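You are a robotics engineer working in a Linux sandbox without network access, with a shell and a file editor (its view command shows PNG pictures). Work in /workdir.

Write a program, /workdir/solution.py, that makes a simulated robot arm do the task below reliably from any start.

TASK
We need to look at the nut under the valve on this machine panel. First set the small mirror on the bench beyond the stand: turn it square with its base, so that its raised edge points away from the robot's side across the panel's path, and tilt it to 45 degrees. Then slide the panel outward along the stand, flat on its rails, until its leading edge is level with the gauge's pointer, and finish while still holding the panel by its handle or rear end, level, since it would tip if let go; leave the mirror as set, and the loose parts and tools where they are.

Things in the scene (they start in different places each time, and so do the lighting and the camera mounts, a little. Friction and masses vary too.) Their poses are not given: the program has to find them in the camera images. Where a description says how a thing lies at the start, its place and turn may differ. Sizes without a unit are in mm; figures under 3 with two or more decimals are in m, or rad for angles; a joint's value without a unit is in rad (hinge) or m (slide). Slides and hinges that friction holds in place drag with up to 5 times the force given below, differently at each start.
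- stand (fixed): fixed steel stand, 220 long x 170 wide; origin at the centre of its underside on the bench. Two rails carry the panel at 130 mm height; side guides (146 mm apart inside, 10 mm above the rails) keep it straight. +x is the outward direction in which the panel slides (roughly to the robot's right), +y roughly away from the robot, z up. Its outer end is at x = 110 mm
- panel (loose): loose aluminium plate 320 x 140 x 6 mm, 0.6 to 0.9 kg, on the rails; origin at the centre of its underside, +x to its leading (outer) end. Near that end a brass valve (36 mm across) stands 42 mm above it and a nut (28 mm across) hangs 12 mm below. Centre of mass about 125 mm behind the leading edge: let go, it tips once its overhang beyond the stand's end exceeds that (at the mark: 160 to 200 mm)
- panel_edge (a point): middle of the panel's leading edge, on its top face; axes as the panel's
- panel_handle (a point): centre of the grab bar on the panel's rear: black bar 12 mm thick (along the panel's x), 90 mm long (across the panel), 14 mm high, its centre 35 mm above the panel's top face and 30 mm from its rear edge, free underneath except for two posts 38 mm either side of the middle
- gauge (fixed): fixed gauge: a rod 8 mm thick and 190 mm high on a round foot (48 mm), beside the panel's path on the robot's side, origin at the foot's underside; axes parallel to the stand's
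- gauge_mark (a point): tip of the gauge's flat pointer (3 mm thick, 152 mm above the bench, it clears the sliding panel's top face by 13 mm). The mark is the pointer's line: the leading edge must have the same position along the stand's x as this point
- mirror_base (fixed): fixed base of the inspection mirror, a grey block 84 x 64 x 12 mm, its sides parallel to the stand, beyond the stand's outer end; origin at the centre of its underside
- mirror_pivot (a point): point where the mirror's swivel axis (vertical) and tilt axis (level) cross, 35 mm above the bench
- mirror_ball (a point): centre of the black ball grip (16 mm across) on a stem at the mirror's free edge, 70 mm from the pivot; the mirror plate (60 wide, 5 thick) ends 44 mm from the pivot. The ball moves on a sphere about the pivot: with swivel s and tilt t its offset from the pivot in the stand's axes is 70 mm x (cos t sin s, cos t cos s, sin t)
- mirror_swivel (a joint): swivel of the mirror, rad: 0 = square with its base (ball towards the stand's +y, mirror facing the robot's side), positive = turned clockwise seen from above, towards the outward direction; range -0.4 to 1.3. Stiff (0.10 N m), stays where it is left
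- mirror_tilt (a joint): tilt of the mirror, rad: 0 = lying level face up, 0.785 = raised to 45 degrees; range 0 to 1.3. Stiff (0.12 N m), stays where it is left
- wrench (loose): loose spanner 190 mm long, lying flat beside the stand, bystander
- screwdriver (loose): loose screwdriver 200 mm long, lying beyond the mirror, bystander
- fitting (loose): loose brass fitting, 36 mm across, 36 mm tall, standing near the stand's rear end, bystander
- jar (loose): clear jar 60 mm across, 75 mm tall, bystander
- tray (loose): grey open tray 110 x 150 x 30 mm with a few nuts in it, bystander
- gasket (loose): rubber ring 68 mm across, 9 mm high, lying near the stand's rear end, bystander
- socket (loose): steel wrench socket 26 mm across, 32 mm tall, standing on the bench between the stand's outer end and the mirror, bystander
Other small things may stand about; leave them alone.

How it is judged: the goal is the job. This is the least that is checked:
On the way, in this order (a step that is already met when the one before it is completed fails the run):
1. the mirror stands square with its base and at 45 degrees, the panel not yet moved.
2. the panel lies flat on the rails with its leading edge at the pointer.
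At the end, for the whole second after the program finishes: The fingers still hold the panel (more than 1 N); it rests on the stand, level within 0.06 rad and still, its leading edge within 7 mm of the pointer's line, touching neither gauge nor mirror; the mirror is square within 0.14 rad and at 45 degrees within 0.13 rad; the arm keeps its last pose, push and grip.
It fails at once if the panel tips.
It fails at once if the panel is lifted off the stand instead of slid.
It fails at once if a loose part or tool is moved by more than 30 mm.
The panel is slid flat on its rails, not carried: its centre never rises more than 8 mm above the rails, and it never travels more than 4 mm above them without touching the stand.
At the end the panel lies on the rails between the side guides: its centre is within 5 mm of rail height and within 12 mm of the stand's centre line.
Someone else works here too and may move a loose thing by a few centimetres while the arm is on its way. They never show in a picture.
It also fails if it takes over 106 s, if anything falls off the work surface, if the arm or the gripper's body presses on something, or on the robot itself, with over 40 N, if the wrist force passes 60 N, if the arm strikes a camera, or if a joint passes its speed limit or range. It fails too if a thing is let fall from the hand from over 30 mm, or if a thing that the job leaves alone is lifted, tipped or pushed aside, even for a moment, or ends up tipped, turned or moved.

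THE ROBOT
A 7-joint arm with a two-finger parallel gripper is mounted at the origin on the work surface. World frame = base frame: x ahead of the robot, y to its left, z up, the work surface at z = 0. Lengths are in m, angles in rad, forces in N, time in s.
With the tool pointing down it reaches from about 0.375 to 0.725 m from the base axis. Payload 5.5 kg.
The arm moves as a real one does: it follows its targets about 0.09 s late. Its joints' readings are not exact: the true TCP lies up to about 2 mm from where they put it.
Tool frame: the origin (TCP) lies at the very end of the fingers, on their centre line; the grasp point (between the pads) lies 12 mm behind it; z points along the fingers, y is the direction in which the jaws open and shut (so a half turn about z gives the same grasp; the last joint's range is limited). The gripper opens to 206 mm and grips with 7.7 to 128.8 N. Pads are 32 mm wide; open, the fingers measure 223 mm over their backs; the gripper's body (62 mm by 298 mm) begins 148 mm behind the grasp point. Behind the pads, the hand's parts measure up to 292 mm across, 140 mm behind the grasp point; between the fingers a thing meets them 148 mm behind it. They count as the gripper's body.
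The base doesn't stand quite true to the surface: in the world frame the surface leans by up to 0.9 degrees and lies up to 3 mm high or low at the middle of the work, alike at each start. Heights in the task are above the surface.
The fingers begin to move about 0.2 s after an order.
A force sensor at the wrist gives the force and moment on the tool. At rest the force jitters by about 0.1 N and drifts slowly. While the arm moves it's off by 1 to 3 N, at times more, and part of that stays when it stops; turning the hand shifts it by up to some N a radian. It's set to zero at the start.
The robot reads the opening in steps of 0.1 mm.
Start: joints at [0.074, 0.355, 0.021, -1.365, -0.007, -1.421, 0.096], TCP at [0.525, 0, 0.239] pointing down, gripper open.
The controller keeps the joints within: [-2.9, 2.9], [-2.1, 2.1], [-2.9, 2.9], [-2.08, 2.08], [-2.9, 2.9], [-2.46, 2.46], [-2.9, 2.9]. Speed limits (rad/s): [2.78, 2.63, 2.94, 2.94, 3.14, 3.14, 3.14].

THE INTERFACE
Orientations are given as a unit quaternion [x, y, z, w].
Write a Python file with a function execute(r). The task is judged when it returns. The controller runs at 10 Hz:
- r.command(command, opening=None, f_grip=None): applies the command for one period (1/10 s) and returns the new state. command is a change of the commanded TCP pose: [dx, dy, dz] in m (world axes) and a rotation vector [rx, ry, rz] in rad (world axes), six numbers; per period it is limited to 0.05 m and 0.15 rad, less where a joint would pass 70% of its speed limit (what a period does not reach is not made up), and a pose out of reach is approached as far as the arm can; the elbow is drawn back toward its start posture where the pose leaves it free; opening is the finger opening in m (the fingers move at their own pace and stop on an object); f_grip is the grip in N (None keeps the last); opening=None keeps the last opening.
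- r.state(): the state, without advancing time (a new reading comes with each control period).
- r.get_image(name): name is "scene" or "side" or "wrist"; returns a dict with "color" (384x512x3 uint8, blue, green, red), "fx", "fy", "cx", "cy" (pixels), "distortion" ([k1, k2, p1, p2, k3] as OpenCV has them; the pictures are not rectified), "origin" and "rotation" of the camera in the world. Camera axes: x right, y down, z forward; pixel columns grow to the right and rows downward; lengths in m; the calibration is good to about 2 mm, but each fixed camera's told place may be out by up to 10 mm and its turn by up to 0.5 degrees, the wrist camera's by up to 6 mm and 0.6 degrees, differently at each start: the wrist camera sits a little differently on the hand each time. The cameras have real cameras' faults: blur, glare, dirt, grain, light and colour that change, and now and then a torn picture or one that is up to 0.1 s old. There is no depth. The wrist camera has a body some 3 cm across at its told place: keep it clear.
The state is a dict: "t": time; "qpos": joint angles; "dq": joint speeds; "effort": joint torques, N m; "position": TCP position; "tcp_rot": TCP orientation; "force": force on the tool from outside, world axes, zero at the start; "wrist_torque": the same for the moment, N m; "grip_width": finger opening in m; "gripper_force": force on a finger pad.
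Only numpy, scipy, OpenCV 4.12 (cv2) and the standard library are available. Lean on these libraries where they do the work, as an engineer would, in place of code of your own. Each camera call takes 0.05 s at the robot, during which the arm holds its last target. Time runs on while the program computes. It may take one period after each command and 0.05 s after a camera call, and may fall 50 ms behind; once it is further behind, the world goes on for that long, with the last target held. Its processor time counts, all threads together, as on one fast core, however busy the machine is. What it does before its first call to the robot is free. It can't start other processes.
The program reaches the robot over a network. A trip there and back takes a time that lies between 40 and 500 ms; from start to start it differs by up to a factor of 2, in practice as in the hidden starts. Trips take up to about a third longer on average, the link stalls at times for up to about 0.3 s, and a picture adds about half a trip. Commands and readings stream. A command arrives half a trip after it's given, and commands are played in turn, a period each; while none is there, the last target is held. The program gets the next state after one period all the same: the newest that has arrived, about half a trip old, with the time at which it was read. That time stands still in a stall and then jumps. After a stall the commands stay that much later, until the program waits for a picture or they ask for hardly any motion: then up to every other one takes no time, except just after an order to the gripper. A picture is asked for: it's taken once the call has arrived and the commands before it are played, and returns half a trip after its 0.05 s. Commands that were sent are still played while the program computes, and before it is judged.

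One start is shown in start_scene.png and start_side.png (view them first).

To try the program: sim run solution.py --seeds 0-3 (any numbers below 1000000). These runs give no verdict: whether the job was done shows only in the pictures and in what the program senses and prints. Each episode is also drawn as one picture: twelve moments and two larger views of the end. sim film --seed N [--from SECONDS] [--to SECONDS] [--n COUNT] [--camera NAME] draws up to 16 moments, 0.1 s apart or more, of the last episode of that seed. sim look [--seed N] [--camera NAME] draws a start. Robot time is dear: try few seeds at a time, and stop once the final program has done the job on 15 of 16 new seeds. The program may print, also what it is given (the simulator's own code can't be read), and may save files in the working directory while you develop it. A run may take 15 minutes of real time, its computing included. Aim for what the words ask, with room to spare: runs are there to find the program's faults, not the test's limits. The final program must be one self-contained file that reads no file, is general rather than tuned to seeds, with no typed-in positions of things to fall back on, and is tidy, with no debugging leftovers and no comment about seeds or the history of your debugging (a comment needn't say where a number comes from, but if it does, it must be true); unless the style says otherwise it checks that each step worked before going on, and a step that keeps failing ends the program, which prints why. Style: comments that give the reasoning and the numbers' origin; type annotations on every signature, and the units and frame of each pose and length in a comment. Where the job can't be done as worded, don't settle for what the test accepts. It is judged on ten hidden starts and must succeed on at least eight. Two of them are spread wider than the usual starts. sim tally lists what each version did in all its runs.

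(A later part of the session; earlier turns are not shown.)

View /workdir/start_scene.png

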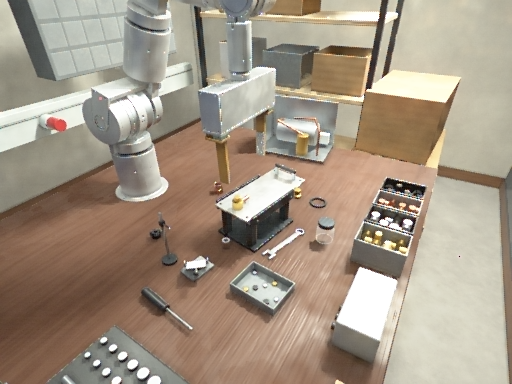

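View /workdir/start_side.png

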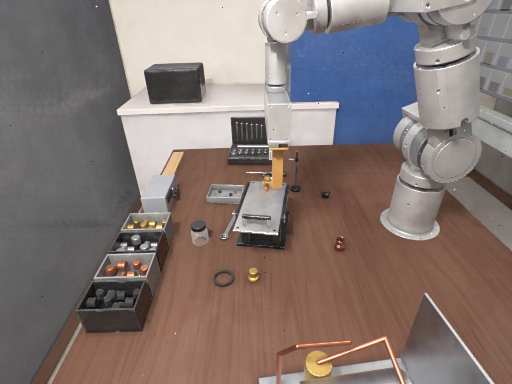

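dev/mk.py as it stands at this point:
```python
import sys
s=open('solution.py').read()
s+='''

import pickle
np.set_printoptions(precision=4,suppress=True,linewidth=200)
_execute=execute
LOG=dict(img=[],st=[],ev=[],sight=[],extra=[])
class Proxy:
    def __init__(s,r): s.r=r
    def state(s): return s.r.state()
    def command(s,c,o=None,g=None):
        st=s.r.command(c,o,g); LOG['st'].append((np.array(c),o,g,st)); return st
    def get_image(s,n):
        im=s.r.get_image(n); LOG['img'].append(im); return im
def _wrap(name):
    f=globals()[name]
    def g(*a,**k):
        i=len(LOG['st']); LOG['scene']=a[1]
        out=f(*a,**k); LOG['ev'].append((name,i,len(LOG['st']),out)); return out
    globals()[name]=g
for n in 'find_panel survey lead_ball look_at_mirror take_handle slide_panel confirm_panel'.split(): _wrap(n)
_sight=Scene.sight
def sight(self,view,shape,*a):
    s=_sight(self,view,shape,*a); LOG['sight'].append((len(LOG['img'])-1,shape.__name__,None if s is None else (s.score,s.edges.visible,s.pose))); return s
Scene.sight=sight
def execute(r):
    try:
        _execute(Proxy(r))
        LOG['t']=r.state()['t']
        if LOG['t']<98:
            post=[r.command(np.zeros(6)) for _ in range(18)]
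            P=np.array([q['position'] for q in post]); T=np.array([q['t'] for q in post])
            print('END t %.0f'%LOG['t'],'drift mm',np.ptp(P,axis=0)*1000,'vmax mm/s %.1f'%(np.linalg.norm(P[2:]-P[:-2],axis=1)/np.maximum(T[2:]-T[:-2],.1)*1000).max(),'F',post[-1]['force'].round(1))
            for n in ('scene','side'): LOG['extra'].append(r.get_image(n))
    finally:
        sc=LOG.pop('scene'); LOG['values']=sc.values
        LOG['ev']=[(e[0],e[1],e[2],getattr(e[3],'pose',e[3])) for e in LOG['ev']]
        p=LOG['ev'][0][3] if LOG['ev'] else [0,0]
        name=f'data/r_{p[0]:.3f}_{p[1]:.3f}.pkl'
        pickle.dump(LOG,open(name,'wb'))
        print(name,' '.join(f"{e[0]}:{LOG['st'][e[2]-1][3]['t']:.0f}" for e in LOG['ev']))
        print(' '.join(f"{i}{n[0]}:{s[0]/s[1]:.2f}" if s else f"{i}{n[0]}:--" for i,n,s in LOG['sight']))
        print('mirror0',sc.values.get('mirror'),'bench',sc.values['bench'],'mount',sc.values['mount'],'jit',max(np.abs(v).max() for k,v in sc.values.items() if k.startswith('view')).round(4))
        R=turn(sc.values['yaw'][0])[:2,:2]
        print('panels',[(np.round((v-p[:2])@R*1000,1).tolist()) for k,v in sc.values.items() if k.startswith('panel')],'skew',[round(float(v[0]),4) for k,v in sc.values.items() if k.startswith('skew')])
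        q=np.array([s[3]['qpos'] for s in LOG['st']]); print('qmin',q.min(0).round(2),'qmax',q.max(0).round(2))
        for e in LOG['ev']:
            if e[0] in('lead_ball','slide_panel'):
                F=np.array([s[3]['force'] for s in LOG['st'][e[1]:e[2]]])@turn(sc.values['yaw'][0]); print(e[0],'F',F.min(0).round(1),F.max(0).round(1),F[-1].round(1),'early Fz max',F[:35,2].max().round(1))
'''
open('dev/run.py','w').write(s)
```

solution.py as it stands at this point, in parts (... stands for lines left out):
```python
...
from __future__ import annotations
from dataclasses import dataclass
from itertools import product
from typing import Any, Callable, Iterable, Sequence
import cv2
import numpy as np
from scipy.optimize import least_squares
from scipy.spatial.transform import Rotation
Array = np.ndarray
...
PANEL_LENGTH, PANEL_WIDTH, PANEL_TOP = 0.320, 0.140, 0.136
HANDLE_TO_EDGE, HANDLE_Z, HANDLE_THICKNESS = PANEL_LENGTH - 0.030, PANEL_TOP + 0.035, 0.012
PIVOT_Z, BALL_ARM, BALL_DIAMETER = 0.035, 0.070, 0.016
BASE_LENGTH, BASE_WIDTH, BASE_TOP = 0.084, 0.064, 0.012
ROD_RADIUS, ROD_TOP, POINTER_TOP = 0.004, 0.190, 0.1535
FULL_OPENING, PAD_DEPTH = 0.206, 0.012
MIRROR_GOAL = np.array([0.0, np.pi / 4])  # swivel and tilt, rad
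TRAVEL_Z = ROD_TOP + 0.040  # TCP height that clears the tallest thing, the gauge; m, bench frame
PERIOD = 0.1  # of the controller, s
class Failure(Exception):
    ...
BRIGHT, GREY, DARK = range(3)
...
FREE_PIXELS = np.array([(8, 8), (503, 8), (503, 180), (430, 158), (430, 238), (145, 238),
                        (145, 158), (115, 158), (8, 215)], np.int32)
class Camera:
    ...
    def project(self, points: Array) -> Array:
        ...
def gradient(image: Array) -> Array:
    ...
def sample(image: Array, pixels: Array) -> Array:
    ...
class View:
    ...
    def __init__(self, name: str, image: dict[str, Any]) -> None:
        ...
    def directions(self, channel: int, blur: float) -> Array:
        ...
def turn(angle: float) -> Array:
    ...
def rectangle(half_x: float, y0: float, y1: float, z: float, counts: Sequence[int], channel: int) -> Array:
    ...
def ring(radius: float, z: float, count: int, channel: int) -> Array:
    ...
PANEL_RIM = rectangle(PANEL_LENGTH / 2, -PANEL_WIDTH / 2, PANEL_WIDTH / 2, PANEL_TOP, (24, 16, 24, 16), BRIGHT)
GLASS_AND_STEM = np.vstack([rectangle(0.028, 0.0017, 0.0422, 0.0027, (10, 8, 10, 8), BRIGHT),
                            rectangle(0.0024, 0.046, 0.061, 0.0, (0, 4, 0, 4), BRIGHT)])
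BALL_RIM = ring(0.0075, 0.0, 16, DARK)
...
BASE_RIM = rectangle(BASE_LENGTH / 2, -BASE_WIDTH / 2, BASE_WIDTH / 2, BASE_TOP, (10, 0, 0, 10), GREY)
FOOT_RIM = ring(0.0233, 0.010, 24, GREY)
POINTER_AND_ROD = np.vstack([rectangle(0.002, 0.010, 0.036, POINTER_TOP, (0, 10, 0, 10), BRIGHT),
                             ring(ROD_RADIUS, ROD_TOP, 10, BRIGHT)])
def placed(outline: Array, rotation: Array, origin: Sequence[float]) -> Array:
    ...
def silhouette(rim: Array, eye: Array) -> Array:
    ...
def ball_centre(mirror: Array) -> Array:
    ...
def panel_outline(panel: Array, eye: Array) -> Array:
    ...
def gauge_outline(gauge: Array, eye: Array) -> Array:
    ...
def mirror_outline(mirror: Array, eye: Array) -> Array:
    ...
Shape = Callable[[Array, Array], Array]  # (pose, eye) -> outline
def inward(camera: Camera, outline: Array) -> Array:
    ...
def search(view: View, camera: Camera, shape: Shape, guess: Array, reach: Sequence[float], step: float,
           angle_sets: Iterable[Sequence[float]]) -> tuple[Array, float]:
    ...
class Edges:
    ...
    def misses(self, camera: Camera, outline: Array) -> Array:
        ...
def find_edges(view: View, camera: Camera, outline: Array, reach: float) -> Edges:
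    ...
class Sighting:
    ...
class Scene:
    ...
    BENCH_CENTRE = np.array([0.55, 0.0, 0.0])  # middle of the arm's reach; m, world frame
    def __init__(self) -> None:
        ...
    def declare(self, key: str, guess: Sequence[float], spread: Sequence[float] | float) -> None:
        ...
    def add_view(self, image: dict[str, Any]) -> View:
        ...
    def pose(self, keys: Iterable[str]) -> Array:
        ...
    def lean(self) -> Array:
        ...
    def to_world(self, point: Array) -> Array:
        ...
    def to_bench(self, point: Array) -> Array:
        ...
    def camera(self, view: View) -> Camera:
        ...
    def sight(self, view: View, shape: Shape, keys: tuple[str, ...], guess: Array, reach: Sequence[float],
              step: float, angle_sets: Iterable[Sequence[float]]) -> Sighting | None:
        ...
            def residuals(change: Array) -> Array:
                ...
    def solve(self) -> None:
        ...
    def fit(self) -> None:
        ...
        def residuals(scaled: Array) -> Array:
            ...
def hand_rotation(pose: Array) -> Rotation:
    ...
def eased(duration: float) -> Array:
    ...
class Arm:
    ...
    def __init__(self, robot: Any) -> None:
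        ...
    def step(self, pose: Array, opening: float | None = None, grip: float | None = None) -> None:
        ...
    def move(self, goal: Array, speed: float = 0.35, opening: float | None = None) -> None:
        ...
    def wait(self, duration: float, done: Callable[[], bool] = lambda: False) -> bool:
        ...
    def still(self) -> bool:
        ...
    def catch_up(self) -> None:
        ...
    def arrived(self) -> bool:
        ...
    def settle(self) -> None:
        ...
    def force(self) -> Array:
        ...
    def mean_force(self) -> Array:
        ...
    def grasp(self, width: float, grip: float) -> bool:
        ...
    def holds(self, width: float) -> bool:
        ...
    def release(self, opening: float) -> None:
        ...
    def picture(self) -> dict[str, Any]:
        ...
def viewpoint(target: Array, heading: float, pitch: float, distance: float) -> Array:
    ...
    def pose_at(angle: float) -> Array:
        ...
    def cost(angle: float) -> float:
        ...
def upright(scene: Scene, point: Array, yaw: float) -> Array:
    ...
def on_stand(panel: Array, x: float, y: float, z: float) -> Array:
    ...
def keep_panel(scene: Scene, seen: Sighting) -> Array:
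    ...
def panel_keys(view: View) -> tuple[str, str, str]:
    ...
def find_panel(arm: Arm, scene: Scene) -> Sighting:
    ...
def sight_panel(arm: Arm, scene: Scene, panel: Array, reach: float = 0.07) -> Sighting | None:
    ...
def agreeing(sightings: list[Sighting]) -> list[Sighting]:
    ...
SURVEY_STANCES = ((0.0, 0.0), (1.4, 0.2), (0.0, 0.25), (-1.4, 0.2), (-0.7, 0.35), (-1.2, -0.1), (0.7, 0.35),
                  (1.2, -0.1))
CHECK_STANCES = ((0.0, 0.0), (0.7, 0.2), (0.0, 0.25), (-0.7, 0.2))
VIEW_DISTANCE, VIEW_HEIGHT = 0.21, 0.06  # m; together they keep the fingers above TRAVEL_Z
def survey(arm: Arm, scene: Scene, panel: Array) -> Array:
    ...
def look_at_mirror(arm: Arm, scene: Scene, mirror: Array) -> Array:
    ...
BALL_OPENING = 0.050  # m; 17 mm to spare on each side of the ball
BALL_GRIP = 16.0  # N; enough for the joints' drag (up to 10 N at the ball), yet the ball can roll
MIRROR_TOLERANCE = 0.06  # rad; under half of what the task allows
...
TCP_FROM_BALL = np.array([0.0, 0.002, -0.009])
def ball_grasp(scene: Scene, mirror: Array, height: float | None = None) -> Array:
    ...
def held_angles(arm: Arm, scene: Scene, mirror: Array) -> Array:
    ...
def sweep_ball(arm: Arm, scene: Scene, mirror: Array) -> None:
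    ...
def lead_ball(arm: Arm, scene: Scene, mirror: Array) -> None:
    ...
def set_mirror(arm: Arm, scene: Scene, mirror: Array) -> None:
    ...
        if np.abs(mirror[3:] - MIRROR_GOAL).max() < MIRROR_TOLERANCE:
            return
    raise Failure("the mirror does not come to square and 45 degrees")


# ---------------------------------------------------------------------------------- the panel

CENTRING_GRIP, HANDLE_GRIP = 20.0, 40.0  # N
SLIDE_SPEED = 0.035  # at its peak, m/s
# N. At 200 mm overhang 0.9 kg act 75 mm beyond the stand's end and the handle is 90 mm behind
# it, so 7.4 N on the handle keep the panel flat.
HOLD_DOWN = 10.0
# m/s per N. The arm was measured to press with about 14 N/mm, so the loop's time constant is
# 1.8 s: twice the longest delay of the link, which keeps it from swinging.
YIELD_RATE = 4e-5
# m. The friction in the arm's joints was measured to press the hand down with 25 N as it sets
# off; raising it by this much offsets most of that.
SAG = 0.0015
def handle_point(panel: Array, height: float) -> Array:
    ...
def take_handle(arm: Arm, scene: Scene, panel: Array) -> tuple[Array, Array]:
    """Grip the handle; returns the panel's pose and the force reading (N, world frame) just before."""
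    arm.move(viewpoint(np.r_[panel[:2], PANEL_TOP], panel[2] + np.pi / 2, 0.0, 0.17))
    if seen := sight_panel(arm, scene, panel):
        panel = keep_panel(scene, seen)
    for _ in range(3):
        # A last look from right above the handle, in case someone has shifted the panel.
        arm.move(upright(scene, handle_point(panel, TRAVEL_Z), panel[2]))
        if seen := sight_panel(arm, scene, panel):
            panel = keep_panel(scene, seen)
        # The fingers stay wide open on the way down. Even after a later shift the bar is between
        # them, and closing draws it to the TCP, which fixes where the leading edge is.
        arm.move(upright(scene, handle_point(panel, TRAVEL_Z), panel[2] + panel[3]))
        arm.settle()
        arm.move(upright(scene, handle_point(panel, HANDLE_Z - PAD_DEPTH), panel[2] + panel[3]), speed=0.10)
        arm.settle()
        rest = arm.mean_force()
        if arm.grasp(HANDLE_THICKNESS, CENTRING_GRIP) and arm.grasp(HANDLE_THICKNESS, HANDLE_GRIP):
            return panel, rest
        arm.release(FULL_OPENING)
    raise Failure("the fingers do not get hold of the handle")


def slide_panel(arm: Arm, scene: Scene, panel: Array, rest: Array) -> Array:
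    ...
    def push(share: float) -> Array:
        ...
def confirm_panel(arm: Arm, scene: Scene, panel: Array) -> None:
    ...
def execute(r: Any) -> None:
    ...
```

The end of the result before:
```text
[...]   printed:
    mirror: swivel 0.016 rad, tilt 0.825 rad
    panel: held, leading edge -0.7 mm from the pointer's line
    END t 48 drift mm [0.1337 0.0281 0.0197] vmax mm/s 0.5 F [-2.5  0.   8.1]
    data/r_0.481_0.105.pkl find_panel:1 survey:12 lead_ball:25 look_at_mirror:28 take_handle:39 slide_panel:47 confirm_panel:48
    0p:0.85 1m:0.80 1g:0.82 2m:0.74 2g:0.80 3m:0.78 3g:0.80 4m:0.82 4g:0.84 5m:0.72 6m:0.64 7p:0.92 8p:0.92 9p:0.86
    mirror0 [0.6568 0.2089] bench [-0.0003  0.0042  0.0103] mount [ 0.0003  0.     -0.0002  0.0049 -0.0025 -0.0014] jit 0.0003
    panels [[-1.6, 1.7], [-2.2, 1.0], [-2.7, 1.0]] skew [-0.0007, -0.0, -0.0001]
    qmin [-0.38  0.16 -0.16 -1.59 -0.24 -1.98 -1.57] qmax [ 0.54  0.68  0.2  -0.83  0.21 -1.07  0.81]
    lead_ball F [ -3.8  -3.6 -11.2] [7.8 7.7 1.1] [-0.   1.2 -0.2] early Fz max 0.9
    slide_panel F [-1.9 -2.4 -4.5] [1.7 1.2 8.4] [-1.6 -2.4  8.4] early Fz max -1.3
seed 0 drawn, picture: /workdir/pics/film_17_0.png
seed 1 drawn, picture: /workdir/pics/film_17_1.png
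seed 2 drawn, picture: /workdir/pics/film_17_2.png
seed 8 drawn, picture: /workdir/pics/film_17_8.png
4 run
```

```bash
cd /workdir; cat > dev/pl2.py <<'E'
import sys,pickle,numpy as np
sys.path.insert(0,'.')
from solution import *
np.set_printoptions(precision=1,suppress=True,linewidth=220)
L=pickle.load(open(sys.argv[1],'rb')); R=turn(L['values']['yaw'][0]); piv=np.r_[L['values']['pivot'],0]
cmd=np.cumsum([s[0][:3] for s in L['st']],0)+L['st'][0][3]['position']
i0=[e for e in L['ev'] if e[0]=='take_handle'][0][2]
s0=L['st'][i0][3]
for i in range(i0,len(L['st']),int(sys.argv[2])):
    s=L['st'][i][3]; print(f"{s['t']:.1f}",(cmd[i]-piv)@R*1000,(s['position']-piv)@R*1000,s['force']@R,(Rotation.from_quat(s['tcp_rot'])*Rotation.from_quat(s0['tcp_rot']).inv()).as_rotvec()@R*1000,(s['qpos']-s0['qpos'])*1000,s['effort'][[1,3,5]])
E
python3 dev/pl2.py data/r_0.429_0.070.pkl 2; python3 dev/pl2.py data/r_0.580_0.078.pkl 4
```

View /workdir/pics/film_17_1.png

```text
44.0 [-433.4    0.6  160.9] [-433.4    1.   161.3] [-0.9  0.2 -0.7] [0. 0. 0.] [0. 0. 0. 0. 0. 0. 0.] [-22.1  36.6  -5.1]
44.3 [-432.8    0.6  161. ] [-433.4    1.   161.3] [-1.   0.1 -1.1] [-0.1 -0.   0. ] [ 2.4  0.8 -3.1  0.8  0.9 -0.1 -0.9] [-22.3  36.6  -5.1]
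44.5 [-431.6    0.6  161.3] [-433.4    1.   161.3] [-1.1  0.4 -1.4] [-0.1 -0.   0. ] [ 4.1  1.3 -5.3  1.4  1.6 -0.2 -1.6] [-22.4  36.7  -5.2]
44.7 [-429.9    0.6  161.7] [-433.3    1.   161.3] [-1.1  0.1 -1.8] [-0.1 -0.   0. ] [ 5.4  1.8 -6.9  1.8  2.1 -0.3 -2.2] [-22.6  36.8  -5.1]
44.9 [-427.6    0.6  162.2] [-432.9    0.9  161.3] [-0.8  0.  -3. ] [-0.3 -0.1  0.2] [ 6.   2.  -8.7  2.   2.7 -0.5 -3.5] [-23.5  37.4  -5.1]
45.1 [-424.8    0.6  162.2] [-432.2    0.9  161.5] [-0.9  0.  -3.1] [-0.3 -0.2  0.3] [  6.    2.  -10.7   2.4   3.2  -1.   -5.8] [-25.8  37.4  -5.1]
45.3 [-421.5    0.6  162.1] [-431.     0.6  161.7] [-1.1  0.1 -2.9] [-0.8 -0.3  1.8] [  6.    2.  -13.5   2.7   3.9  -1.9 -10.2] [-34.7  37.5  -5.1]
45.4 [-417.7    0.6  162.1] [-430.3    0.4  161.7] [-0.7  0.2 -3.1] [-1.2 -0.5  3.2] [  6.    2.  -15.    2.9   4.3  -2.5 -13.3] [-43.2  37.5  -5. ]
45.6 [-413.4    0.6  162. ] [-427.8    0.5  161.9] [-0.6 -0.2 -3.3] [-1.5 -0.7  3.5] [  2.9   2.  -17.8   3.    5.1  -3.1 -19.6] [-60.4  35.4  -5. ]
45.9 [-408.6    0.6  162. ] [-422.3    1.4  162. ] [-1.  -0.1 -3.5] [-1.3 -0.7  0.3] [ -5.8   2.  -22.    3.    6.2  -3.1 -29.6] [-90.1  25.9  -3.8]
46.1 [-403.5    0.6  161.9] [-419.2    2.1  162.8] [-1.1 -0.1 -4. ] [ 0.3  0.  -0.1] [-10.8   0.4 -24.7   3.    7.   -3.1 -37.1] [-86.9  16.4  -2.3]
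46.3 [-398.     0.6  161.8] [-414.9    1.1  162.9] [-0.8  0.2 -4. ] [-0.4 -0.2  0.2] [-16.5  -1.9 -27.9  -0.3   7.7  -3.1 -46.5] [-84.7  18.4  -0.3]
46.5 [-392.2    0.6  161.7] [-409.6    0.1  162.5] [-1.2 -0.  -3.4] [-2.1 -0.7 -0. ] [-24.1  -3.1 -31.6  -3.4   8.6  -3.1 -57.9] [-85.8  18.    2.9]
46.7 [-386.     0.6  161.6] [-404.2    0.2  162.4] [-0.7  0.1 -3.7] [-1.8 -0.5 -0.2] [-32.7  -4.2 -35.4  -5.5   9.6  -2.  -70.4] [-85.5  17.9   4.5]
46.8 [-379.7    0.6  161.6] [-401.4    0.5  162.3] [-0.8  0.2 -3.6] [-1.1 -0.3 -0.1] [-37.3  -4.7 -37.3  -6.6  10.1  -0.8 -77.2] [-85.4  18.    4.6]
47.1 [-373.1    0.6  161.5] [-393.9    0.9  162.2] [-1.5  0.1 -3.2] [-0.4 -0.1 -0.1] [-49.8  -6.  -42.   -9.1  11.2   0.9 -94.8] [-85.1  17.9   4.7]
47.2 [-366.4    0.6  161.4] [-389.4    0.9  162.1] [-1.  -0.2 -2.9] [-0.2 -0.1 -0.1] [ -57.3   -6.6  -44.7  -10.4   11.8    1.6 -105.2] [-85.   17.9   4.7]
47.5 [-359.5    0.6  161.3] [-382.1    1.   162. ] [-0.9  0.2 -2.3] [-0.1 -0.1 -0.1] [ -69.9   -7.6  -48.8  -12.3   12.8    2.4 -122.1] [-84.7  17.8   4.7]
47.7 [-352.6    0.6  161.2] [-374.8    1.   161.9] [-1.1  0.1 -2.8] [-0.1 -0.1 -0.1] [ -82.9   -8.3  -52.6  -14.    13.7    3.1 -139.2] [-84.5  17.8   4.7]
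47.9 [-345.7    0.6  161. ] [-367.5    1.   161.8] [-1.1  0.2 -2.7] [-0.  -0.1 -0.1] [ -96.    -8.9  -56.1  -15.4   14.6    3.7 -156. ] [-84.2  17.8   4.8]
48.1 [-338.8    0.6  160.9] [-362.2    1.   161.7] [-0.6  0.4 -2.3] [-0.  -0.1 -0.2] [-105.9   -9.2  -58.6  -16.3   15.1    4.1 -168.6] [-84.1  17.7   4.7]
48.2 [-332.     0.6  160.8] [-357.     1.   161.7] [-1.2  0.9 -2.9] [-0.  -0.1 -0.2] [-115.5   -9.4  -60.8  -17.    15.7    4.5 -180.6] [-83.9  17.7   4.7]
48.5 [-325.4    0.6  160.6] [-348.7    1.   161.5] [-1.1 -0.1 -2.2] [-0.  -0.1 -0.2] [-131.4   -9.5  -64.1  -18.    16.5    5.  -200.1] [-83.7  17.7   4.8]
48.7 [-318.9    0.6  160.5] [-340.3    1.   161.4] [-1.3  0.1 -2.5] [ 0.1 -0.  -0.2] [-147.6   -9.5  -67.2  -18.6   17.2    5.5 -219.5] [-81.4  17.6   4.8]
48.9 [-312.6    0.6  160.3] [-334.7    1.1  161.4] [-1.2  0.3 -2. ] [ 0.3  0.  -0.2] [-158.9   -9.5  -69.   -18.8   17.7    5.7 -232.8] [-77.4  17.6   4.8]
49.1 [-306.7    0.6  160.2] [-327.1    1.1  161.5] [-0.9 -0.1 -1.8] [ 0.8  0.1 -0.2] [-174.1   -9.5  -71.2  -18.9   18.2    6.1 -250.4] [-67.9  17.7   4.9]
49.3 [-301.     0.6  160. ] [-320.1    1.2  161.5] [-0.8  0.3 -2. ] [ 1.2  0.2 -0.3] [-188.7   -9.5  -73.   -18.9   18.7    6.4 -266.8] [-53.5  18.4   4.9]
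49.4 [-295.7    0.6  159.9] [-316.1    1.1  161.5] [-0.8  0.3 -2.2] [ 1.5  0.3 -0.3] [-197.    -9.5  -73.9  -18.9   18.9    6.5 -276. ] [-42.4  19.4   4.9]
49.7 [-290.7    0.6  159.7] [-308.     0.9  161.6] [-0.8  0.3 -2. ] [ 1.9  0.4 -0.3] [-214.3   -9.4  -75.4  -18.9   19.3    6.8 -294.8] [-15.1  23.2   5. ]
49.9 [-286.2    0.6  159.6] [-302.2    0.4  160.5] [-1.7  0.4  0.3] [-0.2 -0.  -0.2] [-226.7   -6.9  -76.1  -18.9   19.5    7.  -308.2] [-21.1  27.8   4.8]
50.1 [-282.1    0.6  159.5] [-296.6   -0.   159.9] [-4.4  0.5 13.6] [-1.4 -0.  -0.2] [-239.1   -5.3  -76.5  -18.7   19.7    7.1 -321. ] [-16.1  32.8   4.7]
50.3 [-278.6    0.6  159.5] [-291.9   -0.1  159.8] [-4.  -0.1 10.4] [-1.3  0.1 -0.1] [-249.9   -4.8  -76.6  -18.2   19.8    7.1 -332. ] [-15.3  33.    4.8]
50.5 [-275.5    0.6  159.5] [-287.2    0.   159.8] [-3.8  0.4 12.1] [-1.1  0.1 -0.2] [-260.5   -4.   -76.6  -17.3   19.8    7.1 -342.4] [-15.   32.4   4.8]
50.6 [-272.9    0.6  159.5] [-284.3    0.   159.8] [-3.9  0.6 12.7] [-1.   0.1 -0.5] [-267.1   -3.5  -76.6  -16.8   19.8    7.1 -348.8] [-14.8  32.2   4.8]
50.9 [-270.9    0.6  159.5] [-279.1    0.   159.7] [-4.   0.6 11.9] [-0.8  0.1 -1.3] [-278.9   -2.8  -76.6  -15.9   19.8    7.1 -359.7] [-15.1  32.3   4.6]
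51.1 [-269.5    0.6  159.5] [-275.4   -0.1  159.7] [-4.1  0.7 11.2] [-0.7  0.1 -2.3] [-287.3   -2.2  -76.6  -15.3   19.8    7.1 -367.1] [-15.5  32.6   4.4]
51.3 [-268.6    0.6  159.5] [-272.6   -0.2  159.6] [-4.   0.4  9.7] [-0.6  0.1 -3.5] [-293.8   -1.9  -76.6  -15.    19.8    7.1 -372.4] [-15.9  32.9   4.1]
51.4 [-268.3    0.6  159.4] [-270.6   -0.3  159.6] [-3.8  0.6  9.6] [-0.6  0.1 -4.5] [-298.4   -1.7  -76.6  -14.8   19.8    7.1 -376. ] [-16.4  33.1   4. ]
51.6 [-268.3    0.6  159.4] [-268.7   -0.5  159.6] [-3.3  0.9  8. ] [-0.6  0.1 -5.8] [-302.6   -1.7  -76.6  -14.7   19.8    7.1 -378.9] [-16.8  33.4   3.9]
51.8 [-268.3    0.6  159.4] [-266.9   -0.7  159.6] [-3.4  1.3  6.8] [-0.6  0.1 -7.5] [-306.7   -1.6  -76.6  -14.7   19.8    7.1 -381.4] [-18.1  33.2   3.8]
52.1 [-268.3    0.6  159.4] [-266.2   -0.5  159.6] [-3.9 -3.8 22. ] [-0.4  0.8 -8.3] [-310.9   -1.7  -74.2  -14.5   19.8    7.  -382.4] [-23.2  31.2   3.8]
52.3 [-268.3    0.6  159.5] [-266.2   -0.4  159.5] [-3.4 -8.2 38.8] [-0.5  1.1 -8.6] [-312.5   -1.7  -72.8  -14.5   19.8    7.  -382.4] [-27.3  29.7   3.9]
52.5 [-268.3    0.5  159.8] [-266.2   -0.2  159.5] [ -1.9 -10.1  44.9] [-0.4  1.5 -8.8] [-314.1   -1.7  -71.4  -14.3   19.7    6.9 -382.3] [-31.1  27.7   4. ]
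46.9 [-414.1   -4.8  159.9] [-414.3   -4.1  160.4] [-0.1 -0.6  0.1] [0. 0. 0.] [0. 0. 0. 0. 0. 0. 0.] [-53.3  38.6  -1.1]
47.4 [-412.2   -4.8  159.9] [-414.3   -4.1  160.3] [ 0.1 -0.8 -0.2] [ 0. -0. -0.] [ 0.7  0.3 -1.3  0.4  0.7 -0.  -0.5] [-53.4  38.7  -2.7]
47.8 [-408.    -4.8  159.9] [-414.2   -4.1  160.3] [-1.  -0.1 -0.3] [-0.1  0.3  0.4] [ 1.   0.4 -2.3  0.6  1.5  0.  -1.6] [-57.5  36.1  -3.6]
48.2 [-401.5   -4.8  159.8] [-413.3   -4.2  160.3] [-1.1 -0.8  2.8] [-0.3  0.   2.9] [ 1.   0.4 -4.6  0.4  2.7 -0.  -6.3] [-89.9  16.6  -0.6]
48.6 [-392.9   -4.8  160. ] [-411.8   -4.5  160.1] [-5.7  0.7 25. ] [-1.3 -0.2  5.6] [ -0.3   0.1  -6.   -1.    3.8   0.1 -11.6] [-105.3    7.4    2. ]
48.9 [-382.6   -4.8  160.3] [-405.8   -5.   160.2] [-5.2  0.1 24.3] [-2.5 -0.9  5.3] [ -7.   -4.   -9.3  -8.1   6.    1.9 -20.9] [-101.4    8.3    3.6]
49.4 [-370.7   -4.8  160.5] [-395.9   -5.2  160.1] [-4.6  0.2 21.5] [-3.  -1.1  5.3] [-19.1 -10.6 -14.4 -20.    9.3   6.9 -37.4] [-102.8    9.4    3.6]
49.8 [-357.8   -4.8  160.7] [-385.5   -5.4  160.1] [-4.4 -0.1 17.9] [-3.8 -1.4  5.2] [-32.1 -17.  -19.3 -31.6  12.5  11.3 -54.4] [-104.8   10.9    3.7]
50.2 [-344.2   -4.8  160.9] [-373.2   -5.7  160. ] [-3.4  0.  13.3] [-4.7 -1.8  5.1] [-47.8 -24.3 -24.8 -44.7  15.9  16.4 -74.8] [-106.7   12.5    3.9]
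50.6 [-330.3   -4.8  160.9] [-361.7   -5.9  159.9] [-2.9  0.5 10.9] [-5.3 -2.   5. ] [-62.7 -30.6 -29.6 -56.2  19.   21.  -93.9] [-107.8   13.6    3.9]
50.9 [-316.5   -4.8  160.9] [-348.5   -6.1  159.8] [-2.4 -0.   7.7] [-6.  -2.2  4.8] [ -80.3  -37.4  -34.9  -68.5   22.2   26.  -116.1] [-108.8   14.7    4. ]
51.3 [-303.4   -4.8  160.9] [-336.3   -6.2  159.7] [-1.6 -0.   5.5] [-6.4 -2.3  4.6] [ -97.   -43.3  -39.6  -79.2   24.9   30.4 -136.9] [-109.2   15.4    4.1]
51.8 [-291.2   -4.8  160.8] [-318.2   -5.8  159.9] [-1.1  0.3 -1.3] [-4.7 -1.5  2.2] [-123.1  -53.   -45.6  -95.2   28.5   38.8 -166.1] [-112.9   19.5    4.4]
52.1 [-280.5   -4.8  160.6] [-307.    -4.7  161.1] [-1.4 -0.  -2.4] [-1.5 -0.4 -0.6] [-140.   -59.4  -48.8 -103.    30.6   43.5 -183.3] [-112.6   18.9    4.6]
52.6 [-271.4   -4.8  160.4] [-291.4   -4.4  161.2] [-0.8 -0.1 -2.7] [-0.6 -0.3 -0.6] [-162.9  -65.4  -53.5 -113.2   33.1   48.6 -210.5] [-112.6   19.2    4.7]
53.0 [-264.4   -4.8  160.2] [-280.8   -4.4  161. ] [-0.9  0.3 -2.9] [-0.5 -0.3 -0.6] [-178.7  -68.7  -56.2 -119.4   34.6   51.7 -229. ] [-112.2   19.1    4.7]
53.3 [-259.6   -4.8  159.9] [-273.1   -4.4  160.8] [-0.9 -0.2 -2.2] [-0.5 -0.3 -0.7] [-190.5  -70.8  -58.  -123.7   35.5   53.8 -242.4] [-111.8   19.     4.7]
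53.7 [-257.1   -4.8  159.7] [-265.6   -4.4  160.6] [-0.9 -0.5 -1.6] [-0.5 -0.3 -0.7] [-202.1  -72.8  -59.4 -127.7   36.3   55.8 -255.3] [-111.4   18.9    4.7]
54.2 [-256.8   -4.8  159.6] [-259.6   -4.4  160.4] [-1.2 -0.2 -1.6] [-0.5 -0.3 -0.7] [-211.9  -74.3  -60.2 -130.9   36.7   57.6 -265.8] [-110.9   18.7    4.7]
54.6 [-256.8   -4.8  159.4] [-257.    -4.4  160.2] [-1.  -0.3 -1.1] [-0.4 -0.3 -0.9] [-216.2  -74.9  -60.2 -132.5   36.7   58.6 -269.9] [-110.6   18.3    4.7]
54.9 [-256.8   -4.8  159.2] [-256.5   -4.4  160.1] [-1.   0.2 -0.5] [-0.4 -0.3 -1.4] [-217.   -75.   -60.2 -133.1   36.7   59.1 -270.2] [-110.3   18.2    4.6]
55.4 [-256.8   -4.8  159. ] [-256.    -4.6  159.8] [-0.9  0.6  0.2] [-0.8 -0.4 -2.3] [-217.9  -75.1  -60.2 -134.    36.7   59.6 -270.2] [-111.7   17.7    4.9]
55.7 [-256.8   -4.8  158.9] [-256.2   -4.6  159.5] [1.1 0.3 0.4] [-0.8 -0.1 -1.9] [-218.1  -75.1  -59.5 -134.5   36.7   60.  -270.1] [-112.7   18.3    4.9]
56.2 [-256.8   -4.8  158.8] [-257.2   -4.5  159.5] [ 0.3 -0.9  1.6] [-0.5  0.5 -1. ] [-218.2  -75.4  -57.3 -135.    36.    60.6 -269. ] [-108.4   18.5    5.2]
56.6 [-256.8   -4.8  158.7] [-257.2   -4.5  159.5] [-0.6 -1.5  1.7] [-0.3  0.1 -0.5] [-218.2  -75.7  -56.9 -135.3   35.4   60.8 -269. ] [-103.9   18.1    5.5]
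```

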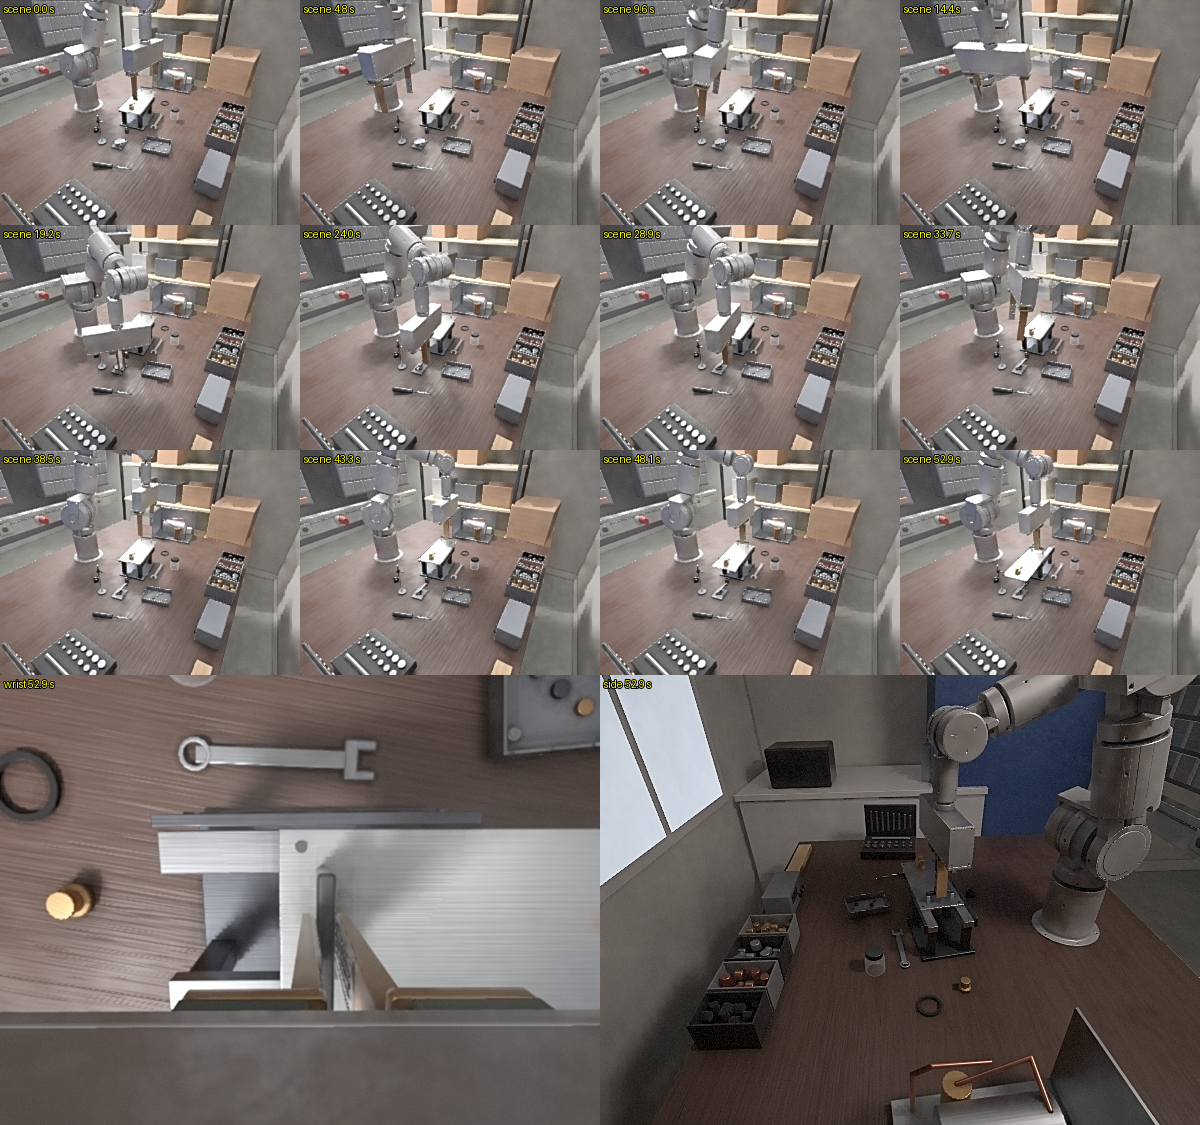

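```bash
cd /workdir; python3 - <<'E'
s=open('solution.py').read()
def rep(a,b):
    global s
    assert s.count(a)==1,a
    s=s.replace(a,b)
rep("CENTRING_GRIP, HANDLE_GRIP = 20.0, 40.0  # N\n",'''# N. The arm's joints stick and slip by about 1 mm, which against the rigid rails makes more than
# 60 N, faster than the link can answer. With a light grip the pads slip on the bar first, at
# about 1.5 times the grip: harmless, and still three times what holding the panel down takes.
HANDLE_GRIP = 15.0
''')
rep("arm.grasp(HANDLE_THICKNESS, CENTRING_GRIP) and ","")
rep("HOLD_DOWN = 10.0","HOLD_DOWN = 9.0")
open('solution.py','w').write(s)
s=open('dev/mk.py').read()
s=s.replace("    try:\n        _execute","    try:\n        LOG['first']=r.get_image('scene')\n        _execute")
s=s.replace("for n in ('scene','side')","for n in ('scene','scene')")
open('dev/mk.py','w').write(s)
E
python3 dev/mk.py; sim run dev/run.py --seeds 1,3,4,5
```

```text
seed 1: ran (57.38 s, 1.86 s of it while the program computed)
  peaks (forces smoothed over 0.04 s; joint_speed as a share of its limit): {'wrist_N': 31.68, 'joint_speed': 0.39}
  printed:
    mirror: swivel 0.007 rad, tilt 0.814 rad
    panel: held, leading edge -0.7 mm from the pointer's line
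    END t 53 drift mm [0.5486 0.0263 0.1628] vmax mm/s 0.7 F [-7.2  1.2 29. ]
    data/r_0.429_0.070.pkl find_panel:2 survey:13 lead_ball:29 look_at_mirror:32 take_handle:43 slide_panel:52 confirm_panel:52
    0p:0.96 1m:0.77 1g:0.73 2m:0.75 2g:0.76 3m:0.74 3g:0.78 4m:0.70 4g:0.77 5m:0.77 6m:0.71 7p:0.89 8p:0.88 9p:0.82
    mirror0 [0.9118 0.2169] bench [-0.0009  0.0066  0.0114] mount [ 0.0018 -0.001  -0.0024  0.0053  0.0035  0.0011] jit 0.0003
    panels [[4.0, 2.1], [3.0, 2.0], [2.8, 3.0]] skew [-0.0002, 0.0003, 0.0006]
    qmin [-0.48  0.05 -0.16 -1.72 -0.25 -1.98 -1.76] qmax [ 0.58  0.69  0.17 -0.83  0.18 -1.08  0.65]
    lead_ball F [ -7.2 -12.2 -16.7] [8.6 3.9 4.4] [ 0.1  0.3 -0.1] early Fz max 1.5
    slide_panel F [-3.6 -7.1 -3.8] [-0.4  0.9 31.4] [-3.2 -6.4 29.8] early Fz max 1.1
seed 3: ran (58.81 s, 1.83 s of it while the program computed)
  peaks (forces smoothed over 0.04 s; joint_speed as a share of its limit): {'wrist_N': 14.35, 'joint_speed': 0.4}
  printed:
    mirror: swivel -0.004 rad, tilt 0.810 rad
    panel: held, leading edge +0.6 mm from the pointer's line
    END t 54 drift mm [0.1425 0.1464 0.0495] vmax mm/s 0.6 F [-1.6 -1.2  5. ]
    data/r_0.560_0.077.pkl find_panel:2 survey:14 lead_ball:30 look_at_mirror:33 take_handle:44 slide_panel:53 confirm_panel:53
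    0p:0.89 1m:0.86 1g:0.84 2m:0.87 2g:0.86 3m:0.85 3g:0.83 4m:0.84 4g:0.86 5m:0.76 6m:0.79 7p:0.90 8p:0.91 9p:0.86
    mirror0 [0.6783 0.2544] bench [-0.0002  0.0044  0.014 ] mount [-0.0019  0.0014 -0.0001  0.0052  0.004   0.0018] jit 0.0002
    panels [[0.3, -0.2], [0.3, -0.8], [0.7, -0.5]] skew [0.0001, 0.001, 0.0008]
    qmin [-0.47  0.3  -0.06 -1.38 -0.28 -1.98 -1.56] qmax [ 0.37  0.82  0.26 -0.72  0.16 -1.23  0.91]
    lead_ball F [ -2.2  -8.5 -12.4] [ 5.7 11.6  7.4] [ 0.1 -0.2  0.2] early Fz max 0.4
    slide_panel F [-2.3 -2.4 -4.4] [2.2 0.8 8.8] [ 1.8 -1.4  6.4] early Fz max 0.0
seed 4: ran (56.91 s, 1.68 s of it while the program computed)
  peaks (forces smoothed over 0.04 s; joint_speed as a share of its limit): {'wrist_N': 14.19, 'joint_speed': 0.41}
  printed:
    mirror: swivel -0.012 rad, tilt 0.806 rad
    panel: held, leading edge +0.3 mm from the pointer's line
    END t 52 drift mm [0.0664 0.0155 0.0193] vmax mm/s 0.3 F [-3.5  0.9 13.5]
    data/r_0.527_0.072.pkl find_panel:2 survey:14 lead_ball:26 look_at_mirror:29 take_handle:40 slide_panel:51 confirm_panel:52
    0p:0.90 1m:0.80 1g:0.73 2m:0.79 2g:0.80 3m:0.73 3g:0.60 4m:0.71 4g:0.67 5m:0.72 6m:0.70 7p:0.92 8p:0.96 9p:0.87
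    mirror0 [0.6444 0.139 ] bench [-0.002   0.0055  0.014 ] mount [-0.0015  0.0036 -0.0045  0.0058  0.0016  0.0023] jit 0.0003
    panels [[-0.5, -1.7], [-0.7, -2.2], [-0.2, -1.1]] skew [-0.0006, -0.0001, 0.0012]
    qmin [-0.47  0.21 -0.19 -1.51 -0.22 -1.98 -1.41] qmax [ 0.38  0.67  0.19 -0.83  0.23 -1.05  0.96]
    lead_ball F [ -0.8  -6.2 -12.9] [8.3 8.2 3.5] [-0.8  0.6 -0.1] early Fz max 1.1
    slide_panel F [-2.9 -1.9 -3.5] [2.4 1.3 9.1] [-0.1 -1.8  7.9] early Fz max 1.1
seed 5: ran (57.18 s, 1.86 s of it while the program computed)
  peaks (forces smoothed over 0.04 s; joint_speed as a share of its limit): {'wrist_N': 16.92, 'joint_speed': 0.38}
  printed:
    mirror: swivel 0.031 rad, tilt 0.799 rad
    panel: held, leading edge +0.1 mm from the pointer's line
    END t 53 drift mm [0.0125 0.0186 0.0109] vmax mm/s 0.1 F [-1.6  0.1  9.2]
    data/r_0.627_0.125.pkl find_panel:2 survey:13 lead_ball:27 look_at_mirror:30 take_handle:41 slide_panel:52 confirm_panel:52
    0p:0.87 1m:0.73 1g:0.83 2m:0.78 2g:0.89 3m:0.72 3g:0.81 4m:0.68 4g:0.83 5m:0.76 6m:0.80 7p:0.91 8p:1.04 9p:0.78
    mirror0 [0.8893 0.1942] bench [-0.0013  0.0041  0.0116] mount [-0.0024  0.0058 -0.002   0.0028 -0.0011 -0.0009] jit 0.0003
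    panels [[-3.3, -5.8], [-3.4, -6.3], [-3.2, -6.6]] skew [-0.0, -0.0004, -0.002]
    qmin [-0.41  0.31 -0.04 -1.37 -0.32 -1.98 -1.34] qmax [ 0.36  0.83  0.27 -0.69  0.19 -1.23  1.14]
    lead_ball F [ -0.4  -4.9 -13.5] [12.6 11.8  7.7] [-0.3  0.9 -0.1] early Fz max 1.5
    slide_panel F [-3.  -1.6 -4. ] [ 0.8  0.9 13.3] [-0.1 -1.2  9. ] early Fz max 13.3
seed 1 drawn, picture: /workdir/pics/film_21_1.png
seed 3 drawn, picture: /workdir/pics/film_21_3.png
seed 4 drawn, picture: /workdir/pics/film_21_4.png
seed 5 drawn, picture: /workdir/pics/film_21_5.png
4 run
```

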